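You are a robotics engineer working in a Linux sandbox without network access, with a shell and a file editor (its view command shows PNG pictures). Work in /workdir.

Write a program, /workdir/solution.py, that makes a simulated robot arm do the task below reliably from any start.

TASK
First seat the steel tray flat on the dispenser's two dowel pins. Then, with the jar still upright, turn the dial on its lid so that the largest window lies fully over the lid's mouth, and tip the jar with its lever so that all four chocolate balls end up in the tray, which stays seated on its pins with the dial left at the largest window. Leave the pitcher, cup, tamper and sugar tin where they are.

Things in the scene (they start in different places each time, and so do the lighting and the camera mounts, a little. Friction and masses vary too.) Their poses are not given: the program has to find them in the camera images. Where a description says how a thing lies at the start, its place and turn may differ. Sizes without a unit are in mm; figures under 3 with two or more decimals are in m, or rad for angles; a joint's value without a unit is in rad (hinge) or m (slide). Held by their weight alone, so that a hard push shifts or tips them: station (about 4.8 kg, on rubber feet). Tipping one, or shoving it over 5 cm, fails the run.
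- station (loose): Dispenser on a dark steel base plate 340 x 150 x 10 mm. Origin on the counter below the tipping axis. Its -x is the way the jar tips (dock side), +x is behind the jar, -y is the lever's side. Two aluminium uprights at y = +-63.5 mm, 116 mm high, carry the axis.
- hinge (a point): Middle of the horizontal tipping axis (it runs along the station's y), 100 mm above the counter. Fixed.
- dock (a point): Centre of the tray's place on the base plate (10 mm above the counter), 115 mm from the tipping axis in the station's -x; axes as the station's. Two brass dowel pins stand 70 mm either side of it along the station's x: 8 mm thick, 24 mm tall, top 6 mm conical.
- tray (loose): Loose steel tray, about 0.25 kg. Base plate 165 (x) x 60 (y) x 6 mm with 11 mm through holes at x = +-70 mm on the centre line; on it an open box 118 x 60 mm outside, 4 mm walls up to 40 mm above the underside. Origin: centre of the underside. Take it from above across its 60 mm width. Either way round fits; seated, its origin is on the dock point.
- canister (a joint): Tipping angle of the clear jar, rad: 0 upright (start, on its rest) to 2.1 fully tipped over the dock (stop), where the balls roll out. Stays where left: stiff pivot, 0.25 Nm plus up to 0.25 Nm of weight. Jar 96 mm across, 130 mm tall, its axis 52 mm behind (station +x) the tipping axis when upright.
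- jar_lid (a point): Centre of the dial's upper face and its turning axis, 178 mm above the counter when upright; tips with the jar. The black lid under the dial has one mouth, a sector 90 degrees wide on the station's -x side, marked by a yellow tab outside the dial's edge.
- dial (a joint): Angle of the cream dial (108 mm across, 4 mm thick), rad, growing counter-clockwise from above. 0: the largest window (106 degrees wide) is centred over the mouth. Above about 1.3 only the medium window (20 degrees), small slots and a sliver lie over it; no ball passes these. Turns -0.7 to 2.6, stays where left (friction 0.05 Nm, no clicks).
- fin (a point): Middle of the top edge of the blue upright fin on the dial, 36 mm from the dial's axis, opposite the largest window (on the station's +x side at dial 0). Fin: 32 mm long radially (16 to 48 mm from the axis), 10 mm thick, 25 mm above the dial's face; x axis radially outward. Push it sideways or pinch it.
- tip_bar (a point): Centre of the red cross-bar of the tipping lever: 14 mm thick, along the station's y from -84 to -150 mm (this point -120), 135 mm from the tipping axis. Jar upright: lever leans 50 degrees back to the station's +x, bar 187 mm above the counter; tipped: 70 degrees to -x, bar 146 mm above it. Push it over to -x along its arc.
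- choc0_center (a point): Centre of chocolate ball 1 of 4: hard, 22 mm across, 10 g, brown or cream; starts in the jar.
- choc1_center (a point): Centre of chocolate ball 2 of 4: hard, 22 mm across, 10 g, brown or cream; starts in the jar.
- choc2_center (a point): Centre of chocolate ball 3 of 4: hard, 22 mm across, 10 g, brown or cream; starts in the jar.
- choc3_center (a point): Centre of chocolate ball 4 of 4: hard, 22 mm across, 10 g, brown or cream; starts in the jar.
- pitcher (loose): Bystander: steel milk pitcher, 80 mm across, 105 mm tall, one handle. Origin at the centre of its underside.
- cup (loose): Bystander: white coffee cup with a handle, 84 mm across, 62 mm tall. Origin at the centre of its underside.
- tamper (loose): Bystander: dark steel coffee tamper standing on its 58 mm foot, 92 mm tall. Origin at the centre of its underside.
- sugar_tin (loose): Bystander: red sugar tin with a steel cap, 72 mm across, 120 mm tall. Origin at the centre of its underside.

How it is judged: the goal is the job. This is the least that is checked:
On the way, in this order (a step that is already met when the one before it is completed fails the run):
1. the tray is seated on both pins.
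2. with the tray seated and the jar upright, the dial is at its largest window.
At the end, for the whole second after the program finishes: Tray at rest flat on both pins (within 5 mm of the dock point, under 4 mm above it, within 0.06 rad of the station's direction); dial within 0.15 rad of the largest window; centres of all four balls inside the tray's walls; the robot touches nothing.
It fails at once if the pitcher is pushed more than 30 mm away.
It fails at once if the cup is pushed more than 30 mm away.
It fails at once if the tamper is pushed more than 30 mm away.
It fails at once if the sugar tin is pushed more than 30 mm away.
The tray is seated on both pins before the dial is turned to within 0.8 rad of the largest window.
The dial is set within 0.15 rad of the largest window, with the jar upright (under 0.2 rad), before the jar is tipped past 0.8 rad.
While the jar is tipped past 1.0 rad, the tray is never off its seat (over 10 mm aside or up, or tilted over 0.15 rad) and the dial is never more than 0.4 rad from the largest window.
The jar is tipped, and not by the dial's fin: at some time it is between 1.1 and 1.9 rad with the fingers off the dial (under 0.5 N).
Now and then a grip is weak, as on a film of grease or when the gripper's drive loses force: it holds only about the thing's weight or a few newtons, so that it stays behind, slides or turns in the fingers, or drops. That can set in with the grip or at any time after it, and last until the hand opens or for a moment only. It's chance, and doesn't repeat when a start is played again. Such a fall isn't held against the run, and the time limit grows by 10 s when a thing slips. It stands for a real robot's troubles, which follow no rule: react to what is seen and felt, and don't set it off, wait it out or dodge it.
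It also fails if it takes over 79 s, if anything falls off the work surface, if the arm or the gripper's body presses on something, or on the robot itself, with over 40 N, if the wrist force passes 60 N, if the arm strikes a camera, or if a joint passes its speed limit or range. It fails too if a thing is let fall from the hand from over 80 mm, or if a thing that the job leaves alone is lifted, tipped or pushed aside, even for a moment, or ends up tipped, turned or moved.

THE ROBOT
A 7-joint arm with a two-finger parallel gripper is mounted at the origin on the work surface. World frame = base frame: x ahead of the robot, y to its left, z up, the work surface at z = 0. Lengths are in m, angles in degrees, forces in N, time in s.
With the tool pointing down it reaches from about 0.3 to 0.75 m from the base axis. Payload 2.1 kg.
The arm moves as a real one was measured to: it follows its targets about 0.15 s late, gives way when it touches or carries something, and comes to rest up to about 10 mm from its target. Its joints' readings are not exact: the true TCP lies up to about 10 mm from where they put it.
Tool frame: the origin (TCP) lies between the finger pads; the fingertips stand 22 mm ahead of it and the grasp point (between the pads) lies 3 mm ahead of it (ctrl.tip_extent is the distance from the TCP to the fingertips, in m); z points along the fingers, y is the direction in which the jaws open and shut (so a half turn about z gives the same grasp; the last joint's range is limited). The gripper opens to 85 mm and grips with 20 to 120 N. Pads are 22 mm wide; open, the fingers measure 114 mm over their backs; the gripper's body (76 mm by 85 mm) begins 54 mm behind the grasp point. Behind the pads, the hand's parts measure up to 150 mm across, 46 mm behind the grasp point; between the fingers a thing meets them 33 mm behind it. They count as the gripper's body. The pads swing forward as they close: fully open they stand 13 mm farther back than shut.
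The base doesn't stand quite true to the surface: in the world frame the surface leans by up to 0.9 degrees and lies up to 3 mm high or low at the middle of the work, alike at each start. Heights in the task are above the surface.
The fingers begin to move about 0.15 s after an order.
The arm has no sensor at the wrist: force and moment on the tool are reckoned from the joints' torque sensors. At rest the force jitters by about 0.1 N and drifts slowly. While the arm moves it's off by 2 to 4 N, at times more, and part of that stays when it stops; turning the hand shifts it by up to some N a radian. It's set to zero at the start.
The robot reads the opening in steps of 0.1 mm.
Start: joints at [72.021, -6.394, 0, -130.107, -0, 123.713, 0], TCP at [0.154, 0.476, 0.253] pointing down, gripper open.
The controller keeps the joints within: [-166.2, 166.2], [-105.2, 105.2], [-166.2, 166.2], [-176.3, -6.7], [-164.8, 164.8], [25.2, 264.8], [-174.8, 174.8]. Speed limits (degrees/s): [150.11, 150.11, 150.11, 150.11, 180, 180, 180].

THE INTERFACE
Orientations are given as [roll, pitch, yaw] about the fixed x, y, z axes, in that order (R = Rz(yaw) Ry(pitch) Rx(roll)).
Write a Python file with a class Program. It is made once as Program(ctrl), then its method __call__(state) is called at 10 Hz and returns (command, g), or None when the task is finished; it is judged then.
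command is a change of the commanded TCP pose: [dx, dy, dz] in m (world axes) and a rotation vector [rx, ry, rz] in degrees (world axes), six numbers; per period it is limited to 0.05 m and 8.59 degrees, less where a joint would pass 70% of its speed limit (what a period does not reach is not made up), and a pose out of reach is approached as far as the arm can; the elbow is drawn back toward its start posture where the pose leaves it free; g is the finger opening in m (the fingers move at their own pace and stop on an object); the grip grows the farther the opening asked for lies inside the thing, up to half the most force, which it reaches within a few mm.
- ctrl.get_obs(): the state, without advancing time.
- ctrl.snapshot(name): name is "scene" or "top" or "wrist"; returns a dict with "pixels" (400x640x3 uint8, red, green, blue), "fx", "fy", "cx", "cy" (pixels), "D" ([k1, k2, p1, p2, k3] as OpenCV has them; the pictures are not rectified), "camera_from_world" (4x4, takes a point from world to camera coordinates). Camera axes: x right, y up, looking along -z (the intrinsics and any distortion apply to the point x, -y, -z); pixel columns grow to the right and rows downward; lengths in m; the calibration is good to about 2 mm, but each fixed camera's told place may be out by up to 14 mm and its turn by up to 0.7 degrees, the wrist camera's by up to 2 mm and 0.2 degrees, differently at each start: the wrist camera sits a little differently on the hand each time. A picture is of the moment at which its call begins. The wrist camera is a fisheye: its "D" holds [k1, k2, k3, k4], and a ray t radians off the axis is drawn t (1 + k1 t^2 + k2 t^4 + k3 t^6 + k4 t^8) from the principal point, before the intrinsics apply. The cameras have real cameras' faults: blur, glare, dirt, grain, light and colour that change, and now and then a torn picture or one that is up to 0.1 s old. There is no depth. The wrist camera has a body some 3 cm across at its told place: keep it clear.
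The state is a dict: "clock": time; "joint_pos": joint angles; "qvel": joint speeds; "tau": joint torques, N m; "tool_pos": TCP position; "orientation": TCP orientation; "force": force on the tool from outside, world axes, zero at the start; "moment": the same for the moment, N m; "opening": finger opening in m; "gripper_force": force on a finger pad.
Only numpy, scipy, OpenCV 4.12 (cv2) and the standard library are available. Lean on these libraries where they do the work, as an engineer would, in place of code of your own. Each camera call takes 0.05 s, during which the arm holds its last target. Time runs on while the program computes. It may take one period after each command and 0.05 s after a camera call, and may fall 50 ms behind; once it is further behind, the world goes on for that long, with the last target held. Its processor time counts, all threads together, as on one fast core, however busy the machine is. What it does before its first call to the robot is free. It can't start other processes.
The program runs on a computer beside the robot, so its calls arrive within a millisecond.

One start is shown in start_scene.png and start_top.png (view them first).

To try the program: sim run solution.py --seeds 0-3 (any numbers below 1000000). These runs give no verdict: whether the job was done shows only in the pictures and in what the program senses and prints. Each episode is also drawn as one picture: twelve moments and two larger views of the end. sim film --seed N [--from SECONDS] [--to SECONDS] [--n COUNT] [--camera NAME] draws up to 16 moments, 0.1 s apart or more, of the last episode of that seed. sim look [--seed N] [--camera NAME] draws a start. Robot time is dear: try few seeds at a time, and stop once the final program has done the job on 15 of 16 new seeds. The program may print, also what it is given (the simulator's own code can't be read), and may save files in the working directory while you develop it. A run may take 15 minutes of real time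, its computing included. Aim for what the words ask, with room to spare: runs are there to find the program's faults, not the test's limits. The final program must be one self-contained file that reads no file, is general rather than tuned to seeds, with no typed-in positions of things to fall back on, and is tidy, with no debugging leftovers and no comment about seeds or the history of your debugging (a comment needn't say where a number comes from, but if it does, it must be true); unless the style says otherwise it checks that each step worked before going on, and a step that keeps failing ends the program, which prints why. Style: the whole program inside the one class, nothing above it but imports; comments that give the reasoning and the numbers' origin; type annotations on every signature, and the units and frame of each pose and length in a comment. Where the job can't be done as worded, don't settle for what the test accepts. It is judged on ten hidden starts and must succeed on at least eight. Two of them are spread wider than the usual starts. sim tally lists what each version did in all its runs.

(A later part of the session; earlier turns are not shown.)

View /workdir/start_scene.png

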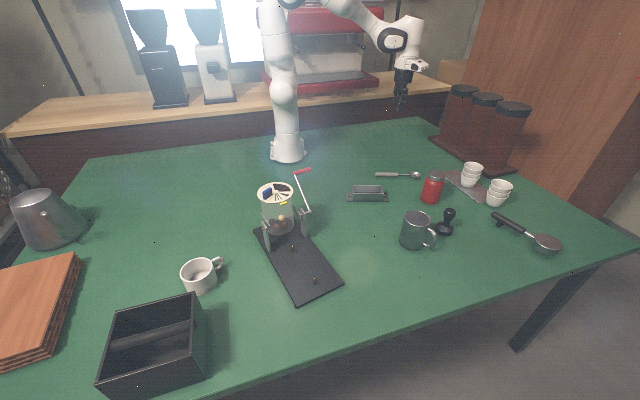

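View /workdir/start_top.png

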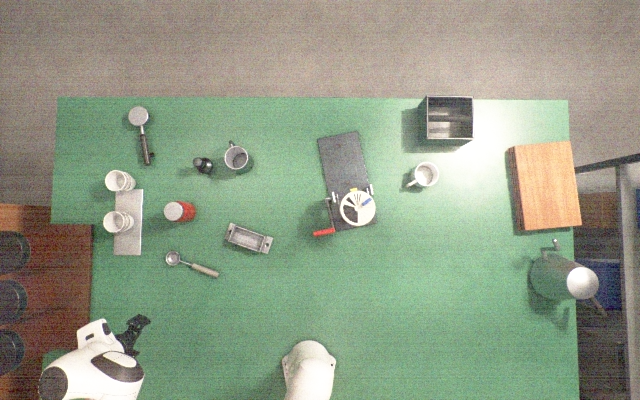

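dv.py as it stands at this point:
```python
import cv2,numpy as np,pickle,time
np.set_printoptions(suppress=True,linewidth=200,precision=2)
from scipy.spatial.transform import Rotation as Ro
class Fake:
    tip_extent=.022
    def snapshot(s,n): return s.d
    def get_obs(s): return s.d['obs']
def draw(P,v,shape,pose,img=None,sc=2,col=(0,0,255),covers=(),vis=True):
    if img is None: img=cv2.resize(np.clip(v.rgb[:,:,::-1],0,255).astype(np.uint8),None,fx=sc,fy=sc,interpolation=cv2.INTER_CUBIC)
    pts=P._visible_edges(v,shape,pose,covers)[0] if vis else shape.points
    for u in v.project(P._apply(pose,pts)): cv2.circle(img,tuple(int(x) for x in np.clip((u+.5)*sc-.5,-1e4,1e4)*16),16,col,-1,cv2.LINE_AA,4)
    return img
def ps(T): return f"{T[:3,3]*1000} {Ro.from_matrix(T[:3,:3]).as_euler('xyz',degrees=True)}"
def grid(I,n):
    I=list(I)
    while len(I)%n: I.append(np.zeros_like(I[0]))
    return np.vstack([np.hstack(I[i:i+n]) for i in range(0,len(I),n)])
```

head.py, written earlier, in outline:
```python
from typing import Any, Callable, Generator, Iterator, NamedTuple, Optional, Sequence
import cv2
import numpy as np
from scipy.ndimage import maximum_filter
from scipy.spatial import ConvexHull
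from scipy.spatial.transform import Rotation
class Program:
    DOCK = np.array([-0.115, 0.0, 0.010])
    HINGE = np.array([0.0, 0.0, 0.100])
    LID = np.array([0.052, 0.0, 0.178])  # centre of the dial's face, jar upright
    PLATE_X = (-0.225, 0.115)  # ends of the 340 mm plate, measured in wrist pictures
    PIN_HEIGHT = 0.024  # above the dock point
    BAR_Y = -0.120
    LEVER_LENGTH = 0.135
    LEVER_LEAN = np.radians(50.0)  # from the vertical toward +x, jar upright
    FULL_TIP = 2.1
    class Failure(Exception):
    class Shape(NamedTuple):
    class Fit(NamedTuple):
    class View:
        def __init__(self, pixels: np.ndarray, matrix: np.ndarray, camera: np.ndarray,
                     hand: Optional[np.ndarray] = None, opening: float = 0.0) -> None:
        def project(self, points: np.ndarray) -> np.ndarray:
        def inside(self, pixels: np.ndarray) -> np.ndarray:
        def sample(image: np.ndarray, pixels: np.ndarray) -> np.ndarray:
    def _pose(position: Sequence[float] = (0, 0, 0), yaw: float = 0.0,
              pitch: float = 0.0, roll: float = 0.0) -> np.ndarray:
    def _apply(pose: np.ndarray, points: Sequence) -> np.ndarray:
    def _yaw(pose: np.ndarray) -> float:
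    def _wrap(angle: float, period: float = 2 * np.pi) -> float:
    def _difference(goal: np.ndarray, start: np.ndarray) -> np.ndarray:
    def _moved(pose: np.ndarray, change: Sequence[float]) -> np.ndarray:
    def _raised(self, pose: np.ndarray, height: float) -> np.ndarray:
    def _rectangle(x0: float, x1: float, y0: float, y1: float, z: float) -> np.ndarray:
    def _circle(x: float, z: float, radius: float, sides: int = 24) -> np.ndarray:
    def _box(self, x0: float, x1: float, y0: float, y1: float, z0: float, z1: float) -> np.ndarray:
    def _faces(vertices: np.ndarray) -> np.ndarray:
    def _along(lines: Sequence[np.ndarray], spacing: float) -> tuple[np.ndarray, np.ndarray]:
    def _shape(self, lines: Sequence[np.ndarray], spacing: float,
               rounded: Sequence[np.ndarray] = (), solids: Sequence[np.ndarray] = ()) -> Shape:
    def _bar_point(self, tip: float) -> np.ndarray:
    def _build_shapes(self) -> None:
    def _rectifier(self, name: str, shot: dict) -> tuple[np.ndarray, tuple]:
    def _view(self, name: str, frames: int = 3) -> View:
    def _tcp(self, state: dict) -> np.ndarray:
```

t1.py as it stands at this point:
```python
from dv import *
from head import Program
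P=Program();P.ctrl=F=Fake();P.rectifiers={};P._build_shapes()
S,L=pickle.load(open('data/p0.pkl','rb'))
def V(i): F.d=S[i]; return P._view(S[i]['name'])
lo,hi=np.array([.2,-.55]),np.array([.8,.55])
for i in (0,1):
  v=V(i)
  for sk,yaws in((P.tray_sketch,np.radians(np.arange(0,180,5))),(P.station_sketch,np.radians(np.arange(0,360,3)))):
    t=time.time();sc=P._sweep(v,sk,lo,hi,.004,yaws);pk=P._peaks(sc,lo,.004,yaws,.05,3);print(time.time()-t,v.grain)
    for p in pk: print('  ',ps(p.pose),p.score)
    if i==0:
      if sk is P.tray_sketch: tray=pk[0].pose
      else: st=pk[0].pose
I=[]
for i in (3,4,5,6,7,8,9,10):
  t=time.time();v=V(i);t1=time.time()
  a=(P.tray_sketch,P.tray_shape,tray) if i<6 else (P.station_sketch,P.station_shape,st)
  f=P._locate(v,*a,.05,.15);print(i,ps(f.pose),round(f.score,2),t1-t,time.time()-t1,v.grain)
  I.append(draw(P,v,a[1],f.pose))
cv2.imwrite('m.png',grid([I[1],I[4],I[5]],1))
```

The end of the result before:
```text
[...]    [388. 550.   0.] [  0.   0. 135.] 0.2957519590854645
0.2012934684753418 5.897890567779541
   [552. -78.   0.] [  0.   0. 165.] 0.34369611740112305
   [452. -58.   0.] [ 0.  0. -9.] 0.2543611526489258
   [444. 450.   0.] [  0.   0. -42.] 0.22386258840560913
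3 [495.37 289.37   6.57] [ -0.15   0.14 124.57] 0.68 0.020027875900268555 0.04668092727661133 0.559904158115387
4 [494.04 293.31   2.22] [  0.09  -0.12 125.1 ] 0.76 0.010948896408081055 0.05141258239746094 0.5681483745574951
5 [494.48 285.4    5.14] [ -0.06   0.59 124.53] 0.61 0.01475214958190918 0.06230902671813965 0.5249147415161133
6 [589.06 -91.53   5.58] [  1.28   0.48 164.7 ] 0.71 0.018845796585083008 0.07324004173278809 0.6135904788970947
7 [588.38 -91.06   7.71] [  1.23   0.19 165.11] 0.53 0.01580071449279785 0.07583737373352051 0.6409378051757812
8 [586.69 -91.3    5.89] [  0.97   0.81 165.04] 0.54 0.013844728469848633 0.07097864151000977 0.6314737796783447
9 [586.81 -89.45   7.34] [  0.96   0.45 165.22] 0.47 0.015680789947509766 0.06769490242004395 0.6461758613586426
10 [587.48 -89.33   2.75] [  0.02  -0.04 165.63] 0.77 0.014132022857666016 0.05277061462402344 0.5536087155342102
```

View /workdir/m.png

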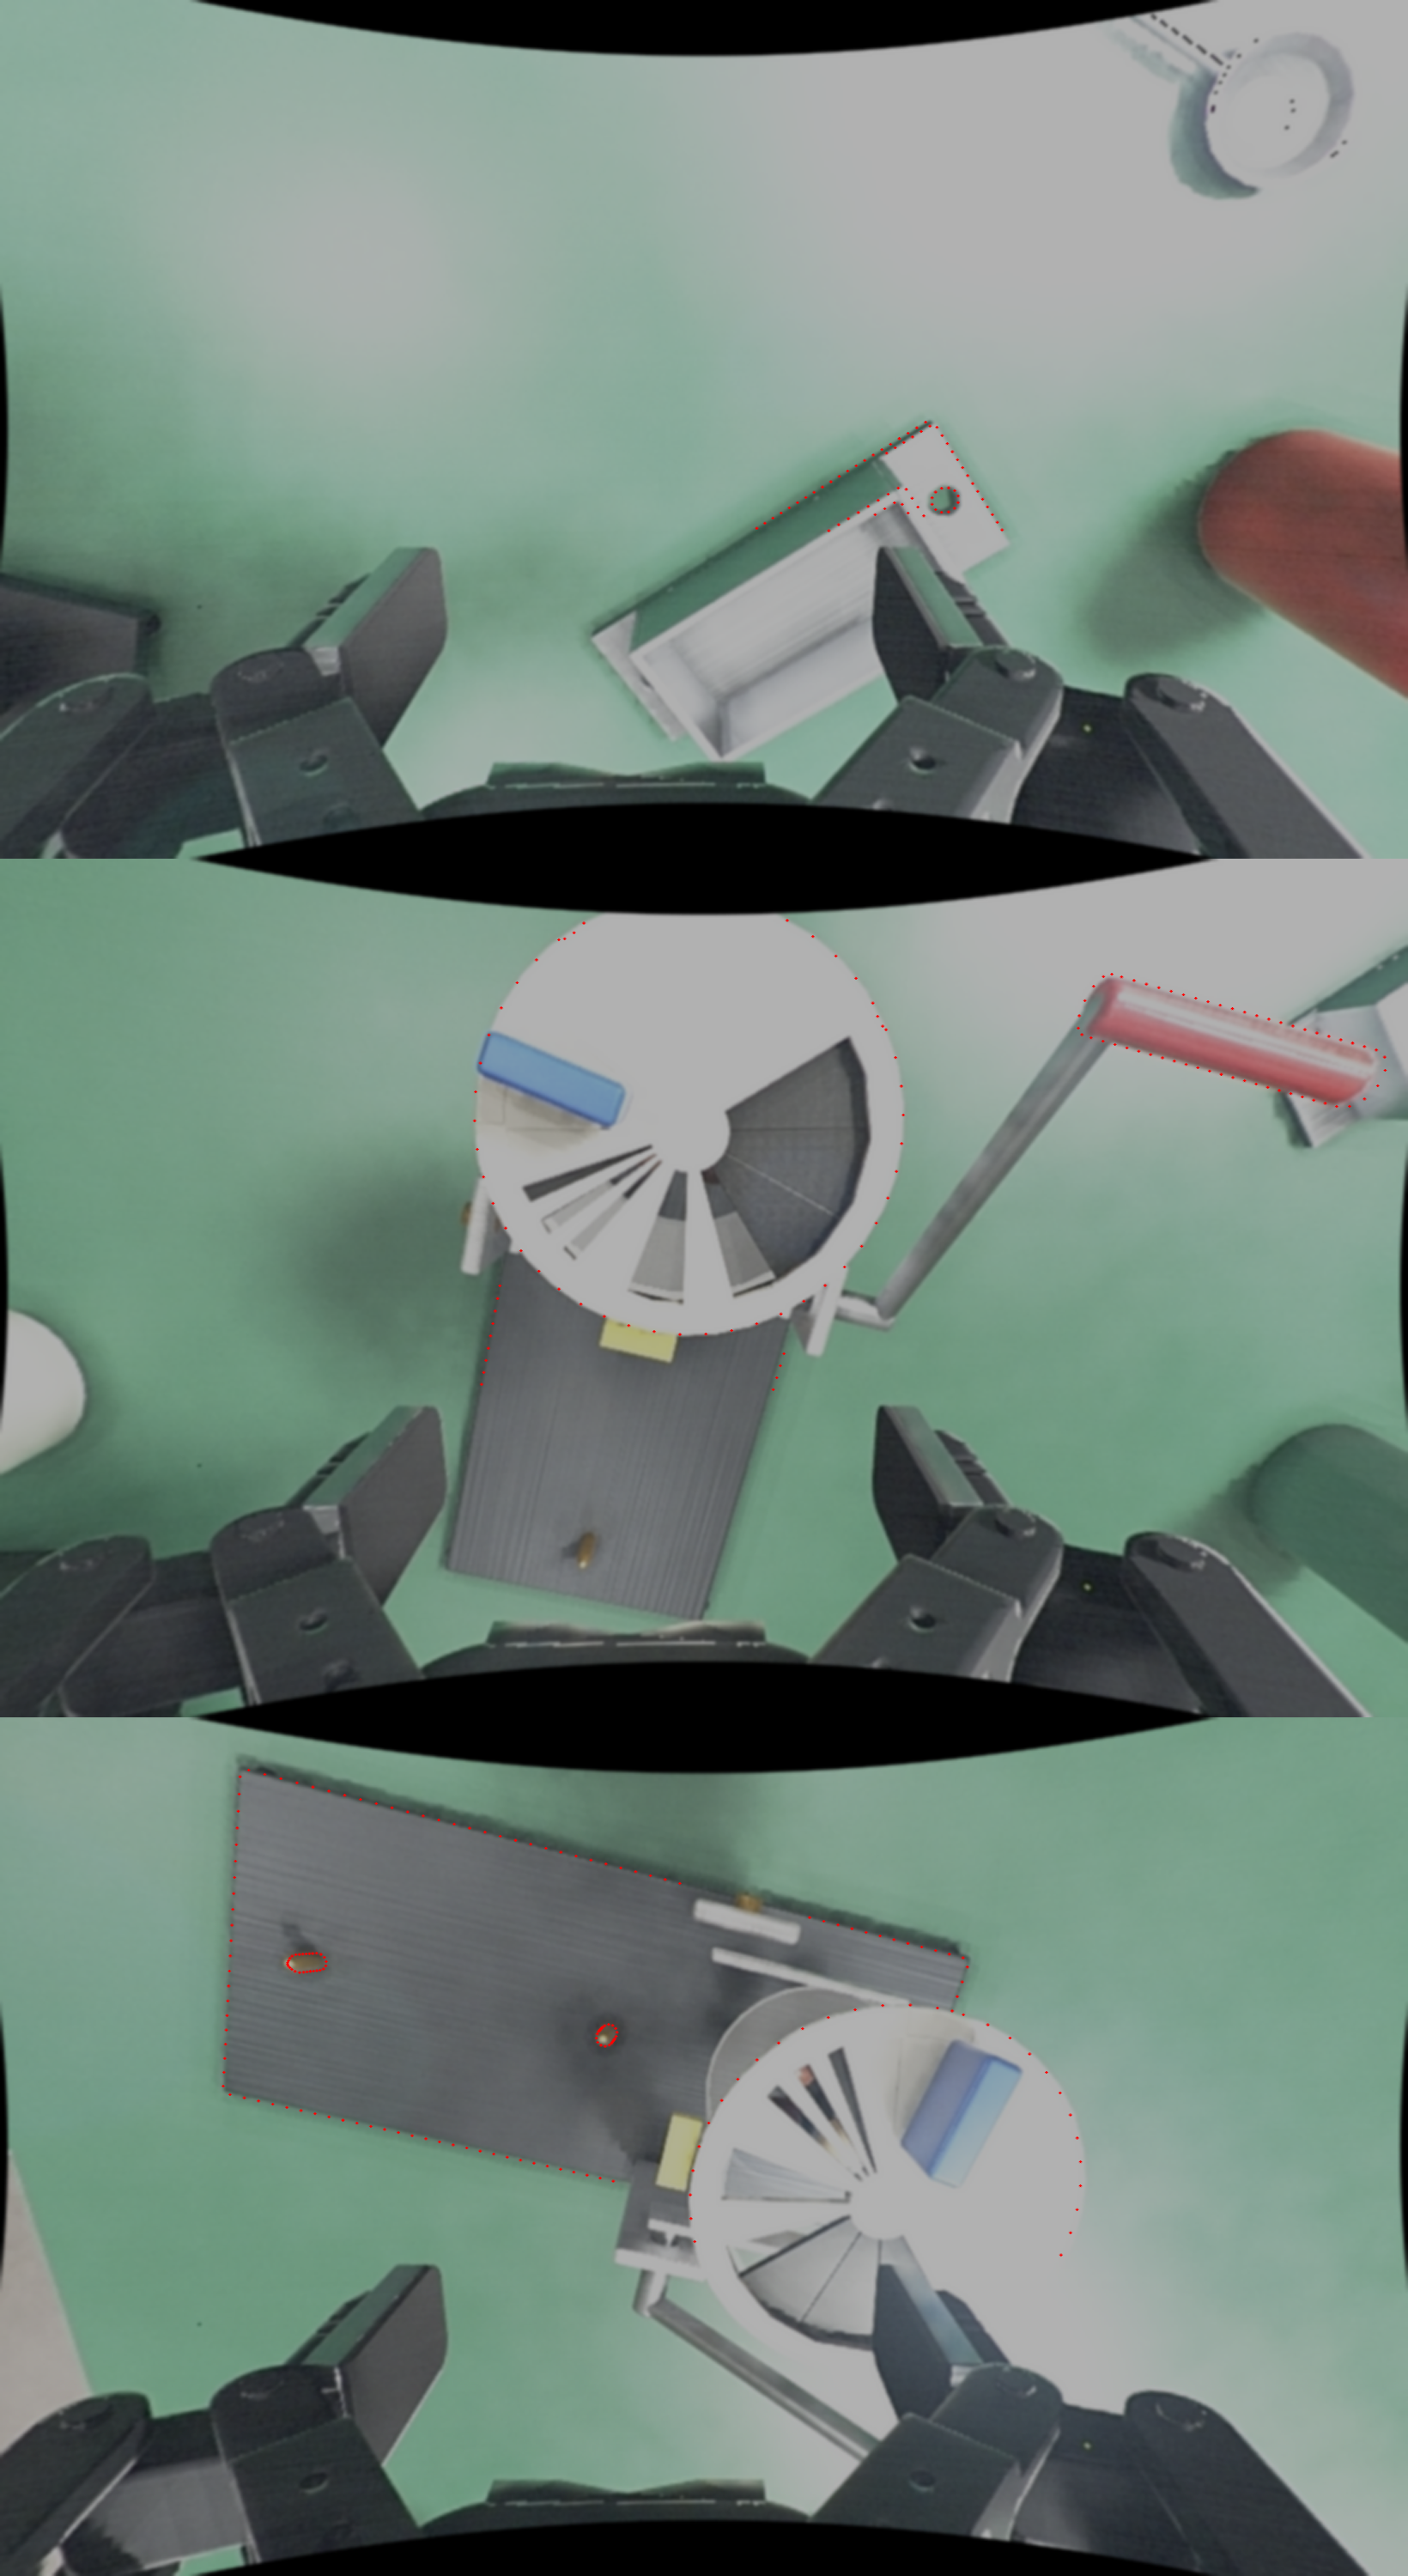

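```bash
cd /workdir; cat > t2.py <<'E'
from dv import *
from head import Program
P=Program();P.ctrl=F=Fake();P.rectifiers={};P._build_shapes()
S,L=pickle.load(open('data/p0.pkl','rb'))
lo,hi=np.array([.2,-.55]),np.array([.8,.6])
C=P._circle
sk={'pitcher':P._shape([C(0,.105,.040),C(0,.105,.036)],.02),'tin':P._shape([C(0,.120,.036)],.02),'tamper':P._shape([C(0,.012,.029),C(0,.08,.017,8)],.02)}
I=[]
for s in range(40):
  F.d=dict(S[0],pixels=cv2.imread(f'looks/top_{s}.png')[:,:,::-1].copy());v=P._view('top')
  img=None;out=f'{s}: '
  for k,yaws in((P.tray_sketch,np.radians(np.arange(0,180,5))),(P.station_sketch,np.radians(np.arange(0,360,3)))):
    pk=P._peaks(P._sweep(v,k,lo,hi,.004,yaws),lo,.004,yaws,.05,2);img=draw(P,v,k,pk[0].pose,img,vis=False)
    out+=f'{pk[0].pose[:2,3]} {np.degrees(P._yaw(pk[0].pose)):.0f} {pk[0].score:.2f}/{pk[1].score:.2f} | '
  for (n,k),col in zip(sk.items(),[(255,0,0),(0,255,255),(255,0,255)]):
    pk=P._peaks(P._sweep(v,k,lo,hi,.003,[0]),lo,.003,[0],.04,3)
    for j,p in enumerate(pk):
      u=v.project(p.pose[:3,3]+[0,0,.08])*2
      cv2.putText(img,f'{p.score*100:.0f}',(int(u[0])+20,int(u[1])+{'pitcher':-14,'tin':4,'tamper':22}[n]),0,.6,col,2)
    img=draw(P,v,k,pk[0].pose,img,col=col,vis=False)
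  print(out);I.append(cv2.resize(img[220:620,240:760],None,fx=.75,fy=.75))
cv2.imwrite('m.png',grid(I[:30],5))
E
OMP_NUM_THREADS=1 python3 t2.py
```

View /workdir/m.png

```text
0: [0.5  0.29] 125 0.68/0.38 | [ 0.59 -0.08] 165 0.78/0.43 | 
1: [0.54 0.27] 80 0.67/0.39 | [ 0.6  -0.17] -165 0.74/0.41 | 
2: [0.58 0.28] 150 0.58/0.41 | [ 0.53 -0.13] 165 0.66/0.38 | 
3: [0.55 0.28] 105 0.70/0.39 | [ 0.58 -0.14] 180 0.82/0.49 | 
4: [0.62 0.18] 140 0.59/0.53 | [ 0.52 -0.1 ] 165 0.78/0.48 | 
5: [0.57 0.2 ] 80 0.72/0.37 | [ 0.58 -0.25] 174 0.73/0.43 | 
6: [0.46 0.24] 175 0.57/0.34 | [ 0.6  -0.17] 174 0.68/0.37 | 
7: [0.56 0.34] 85 0.68/0.45 | [ 0.62 -0.06] 168 0.79/0.46 | 
8: [0.49 0.28] 10 0.70/0.44 | [ 0.6  -0.11] -171 0.70/0.42 | 
9: [0.54 0.17] 160 0.44/0.28 | [ 0.55 -0.11] -171 0.66/0.39 | 
10: [0.42 0.28] 10 0.61/0.37 | [ 0.56 -0.24] 168 0.68/0.40 | 
11: [0.48 0.23] 150 0.59/0.40 | [ 0.5  -0.06] 165 0.51/0.30 | 
12: [0.42 0.37] 140 0.63/0.46 | [ 0.6 -0.1] 168 0.81/0.45 | 
13: [0.5  0.27] 0 0.57/0.35 | [ 0.54 -0.11] 171 0.68/0.38 | 
14: [0.43 0.21] 100 0.62/0.44 | [ 0.57 -0.27] -171 0.64/0.34 | 
15: [0.49 0.31] 70 0.64/0.42 | [ 0.59 -0.07] 165 0.80/0.44 | 
16: [0.4  0.25] 45 0.52/0.35 | [ 0.56 -0.14] 174 0.69/0.37 | 
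17: [0.41 0.21] 45 0.59/0.34 | [ 0.6  -0.18] 174 0.78/0.45 | 
18: [0.54 0.3 ] 85 0.68/0.48 | [ 0.55 -0.22] 165 0.73/0.42 | 
19: [0.57 0.26] 45 0.62/0.49 | [ 0.5  -0.21] 165 0.69/0.40 | 
20: [0.48 0.3 ] 25 0.65/0.39 | [ 0.59 -0.12] 180 0.71/0.43 | 
21: [0.56 0.3 ] 20 0.70/0.37 | [ 0.59 -0.06] 168 0.85/0.47 | 
22: [0.54 0.26] 25 0.65/0.40 | [ 0.54 -0.28] -177 0.65/0.38 | 
23: [0.45 0.38] 20 0.59/0.46 | [ 0.59 -0.17] 165 0.77/0.42 | 
24: [0.39 0.3 ] 175 0.65/0.41 | [ 0.54 -0.23] 177 0.72/0.41 | 
25: [0.56 0.27] 0 0.49/0.35 | [ 0.56 -0.17] 177 0.71/0.38 | 
26: [0.43 0.17] 125 0.57/0.42 | [ 0.56 -0.24] -177 0.68/0.37 | 
27: [0.53 0.25] 110 0.65/0.41 | [ 0.58 -0.2 ] 171 0.80/0.47 | 
28: [0.57 0.27] 170 0.67/0.52 | [ 0.54 -0.05] 162 0.80/0.45 | 
29: [0.57 0.17] 5 0.73/0.41 | [ 0.51 -0.09] 171 0.76/0.49 | 
30: [0.52 0.32] 140 0.60/0.45 | [ 0.56 -0.19] -177 0.74/0.40 | 
31: [0.45 0.24] 35 0.52/0.41 | [ 0.56 -0.15] 177 0.63/0.34 | 
32: [0.56 0.31] 35 0.61/0.38 | [ 0.55 -0.15] 174 0.72/0.42 | 
33: [0.62 0.13] 160 0.75/0.42 | [ 0.57 -0.26] 171 0.68/0.39 | 
34: [0.51 0.23] 90 0.59/0.50 | [ 0.58 -0.03] -177 0.80/0.46 | 
35: [0.53 0.19] 5 0.62/0.38 | [ 0.6  -0.09] -165 0.77/0.46 | 
36: [0.4  0.22] 40 0.66/0.44 | [ 0.58 -0.1 ] 174 0.77/0.47 | 
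37: [0.52 0.19] 175 0.66/0.36 | [ 0.58 -0.09] -174 0.84/0.52 | 
38: [0.52 0.33] 110 0.67/0.45 | [ 0.59 -0.27] -177 0.71/0.39 | 
39: [0.52 0.2 ] 55 0.64/0.41 | [ 0.62 -0.07] 174 0.69/0.33 |
```

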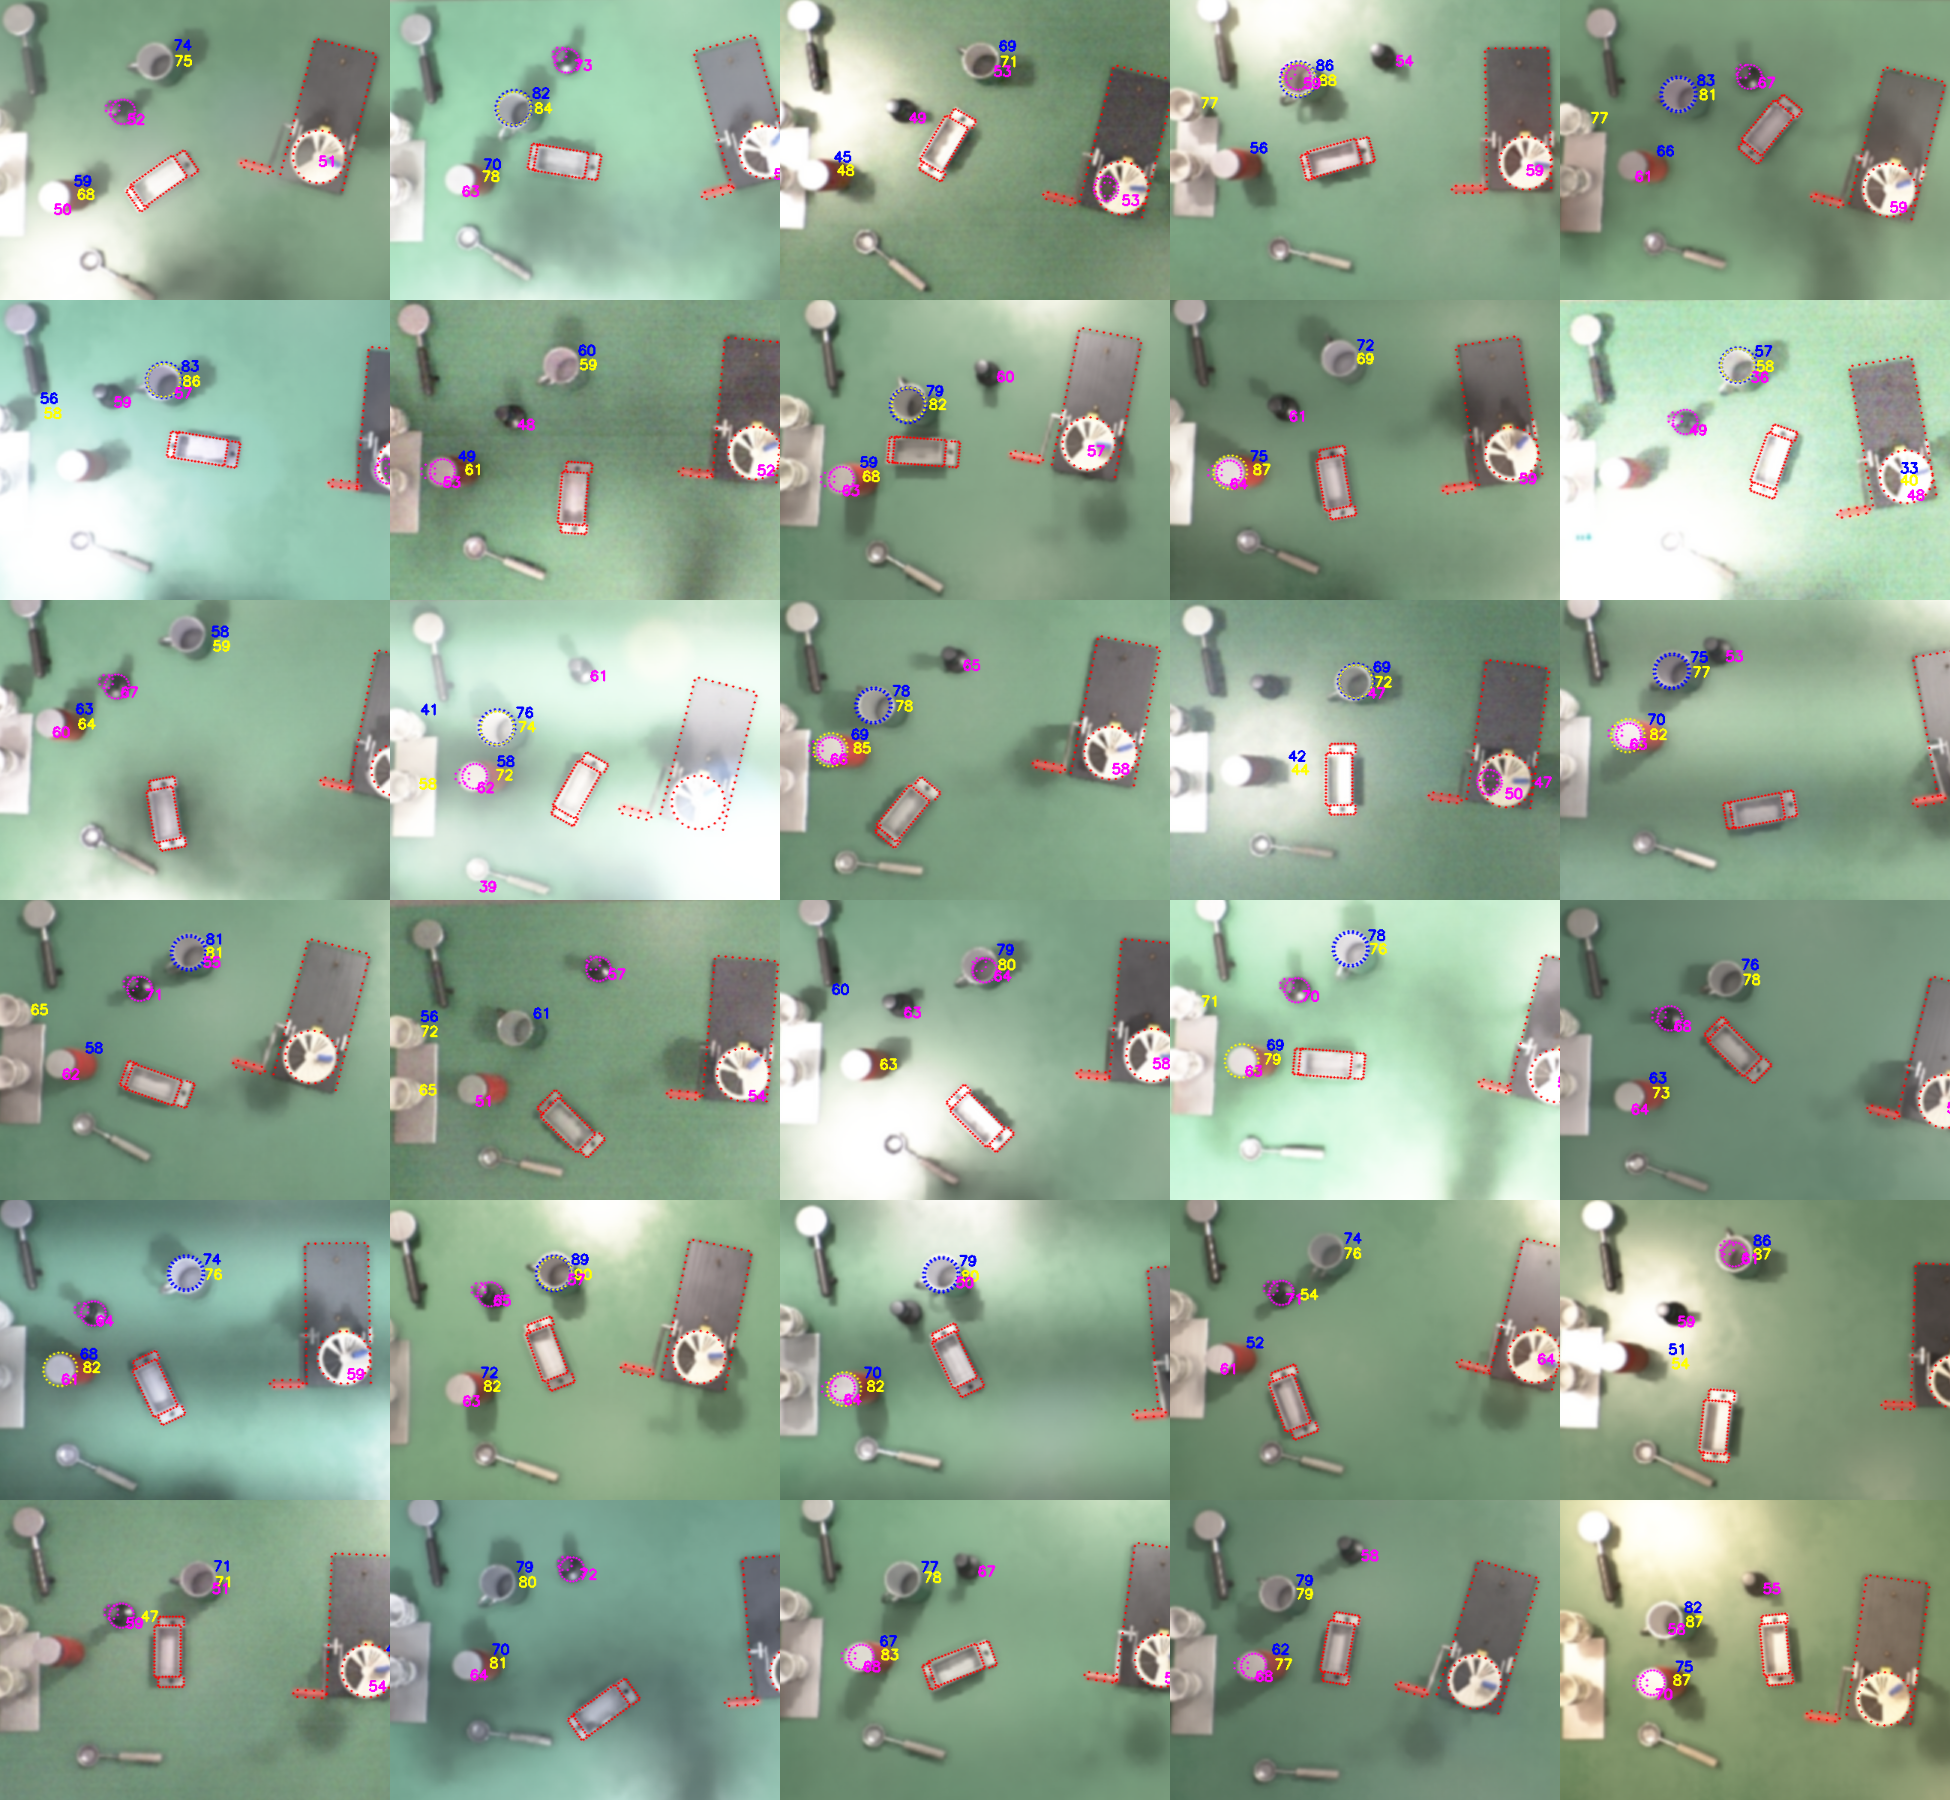

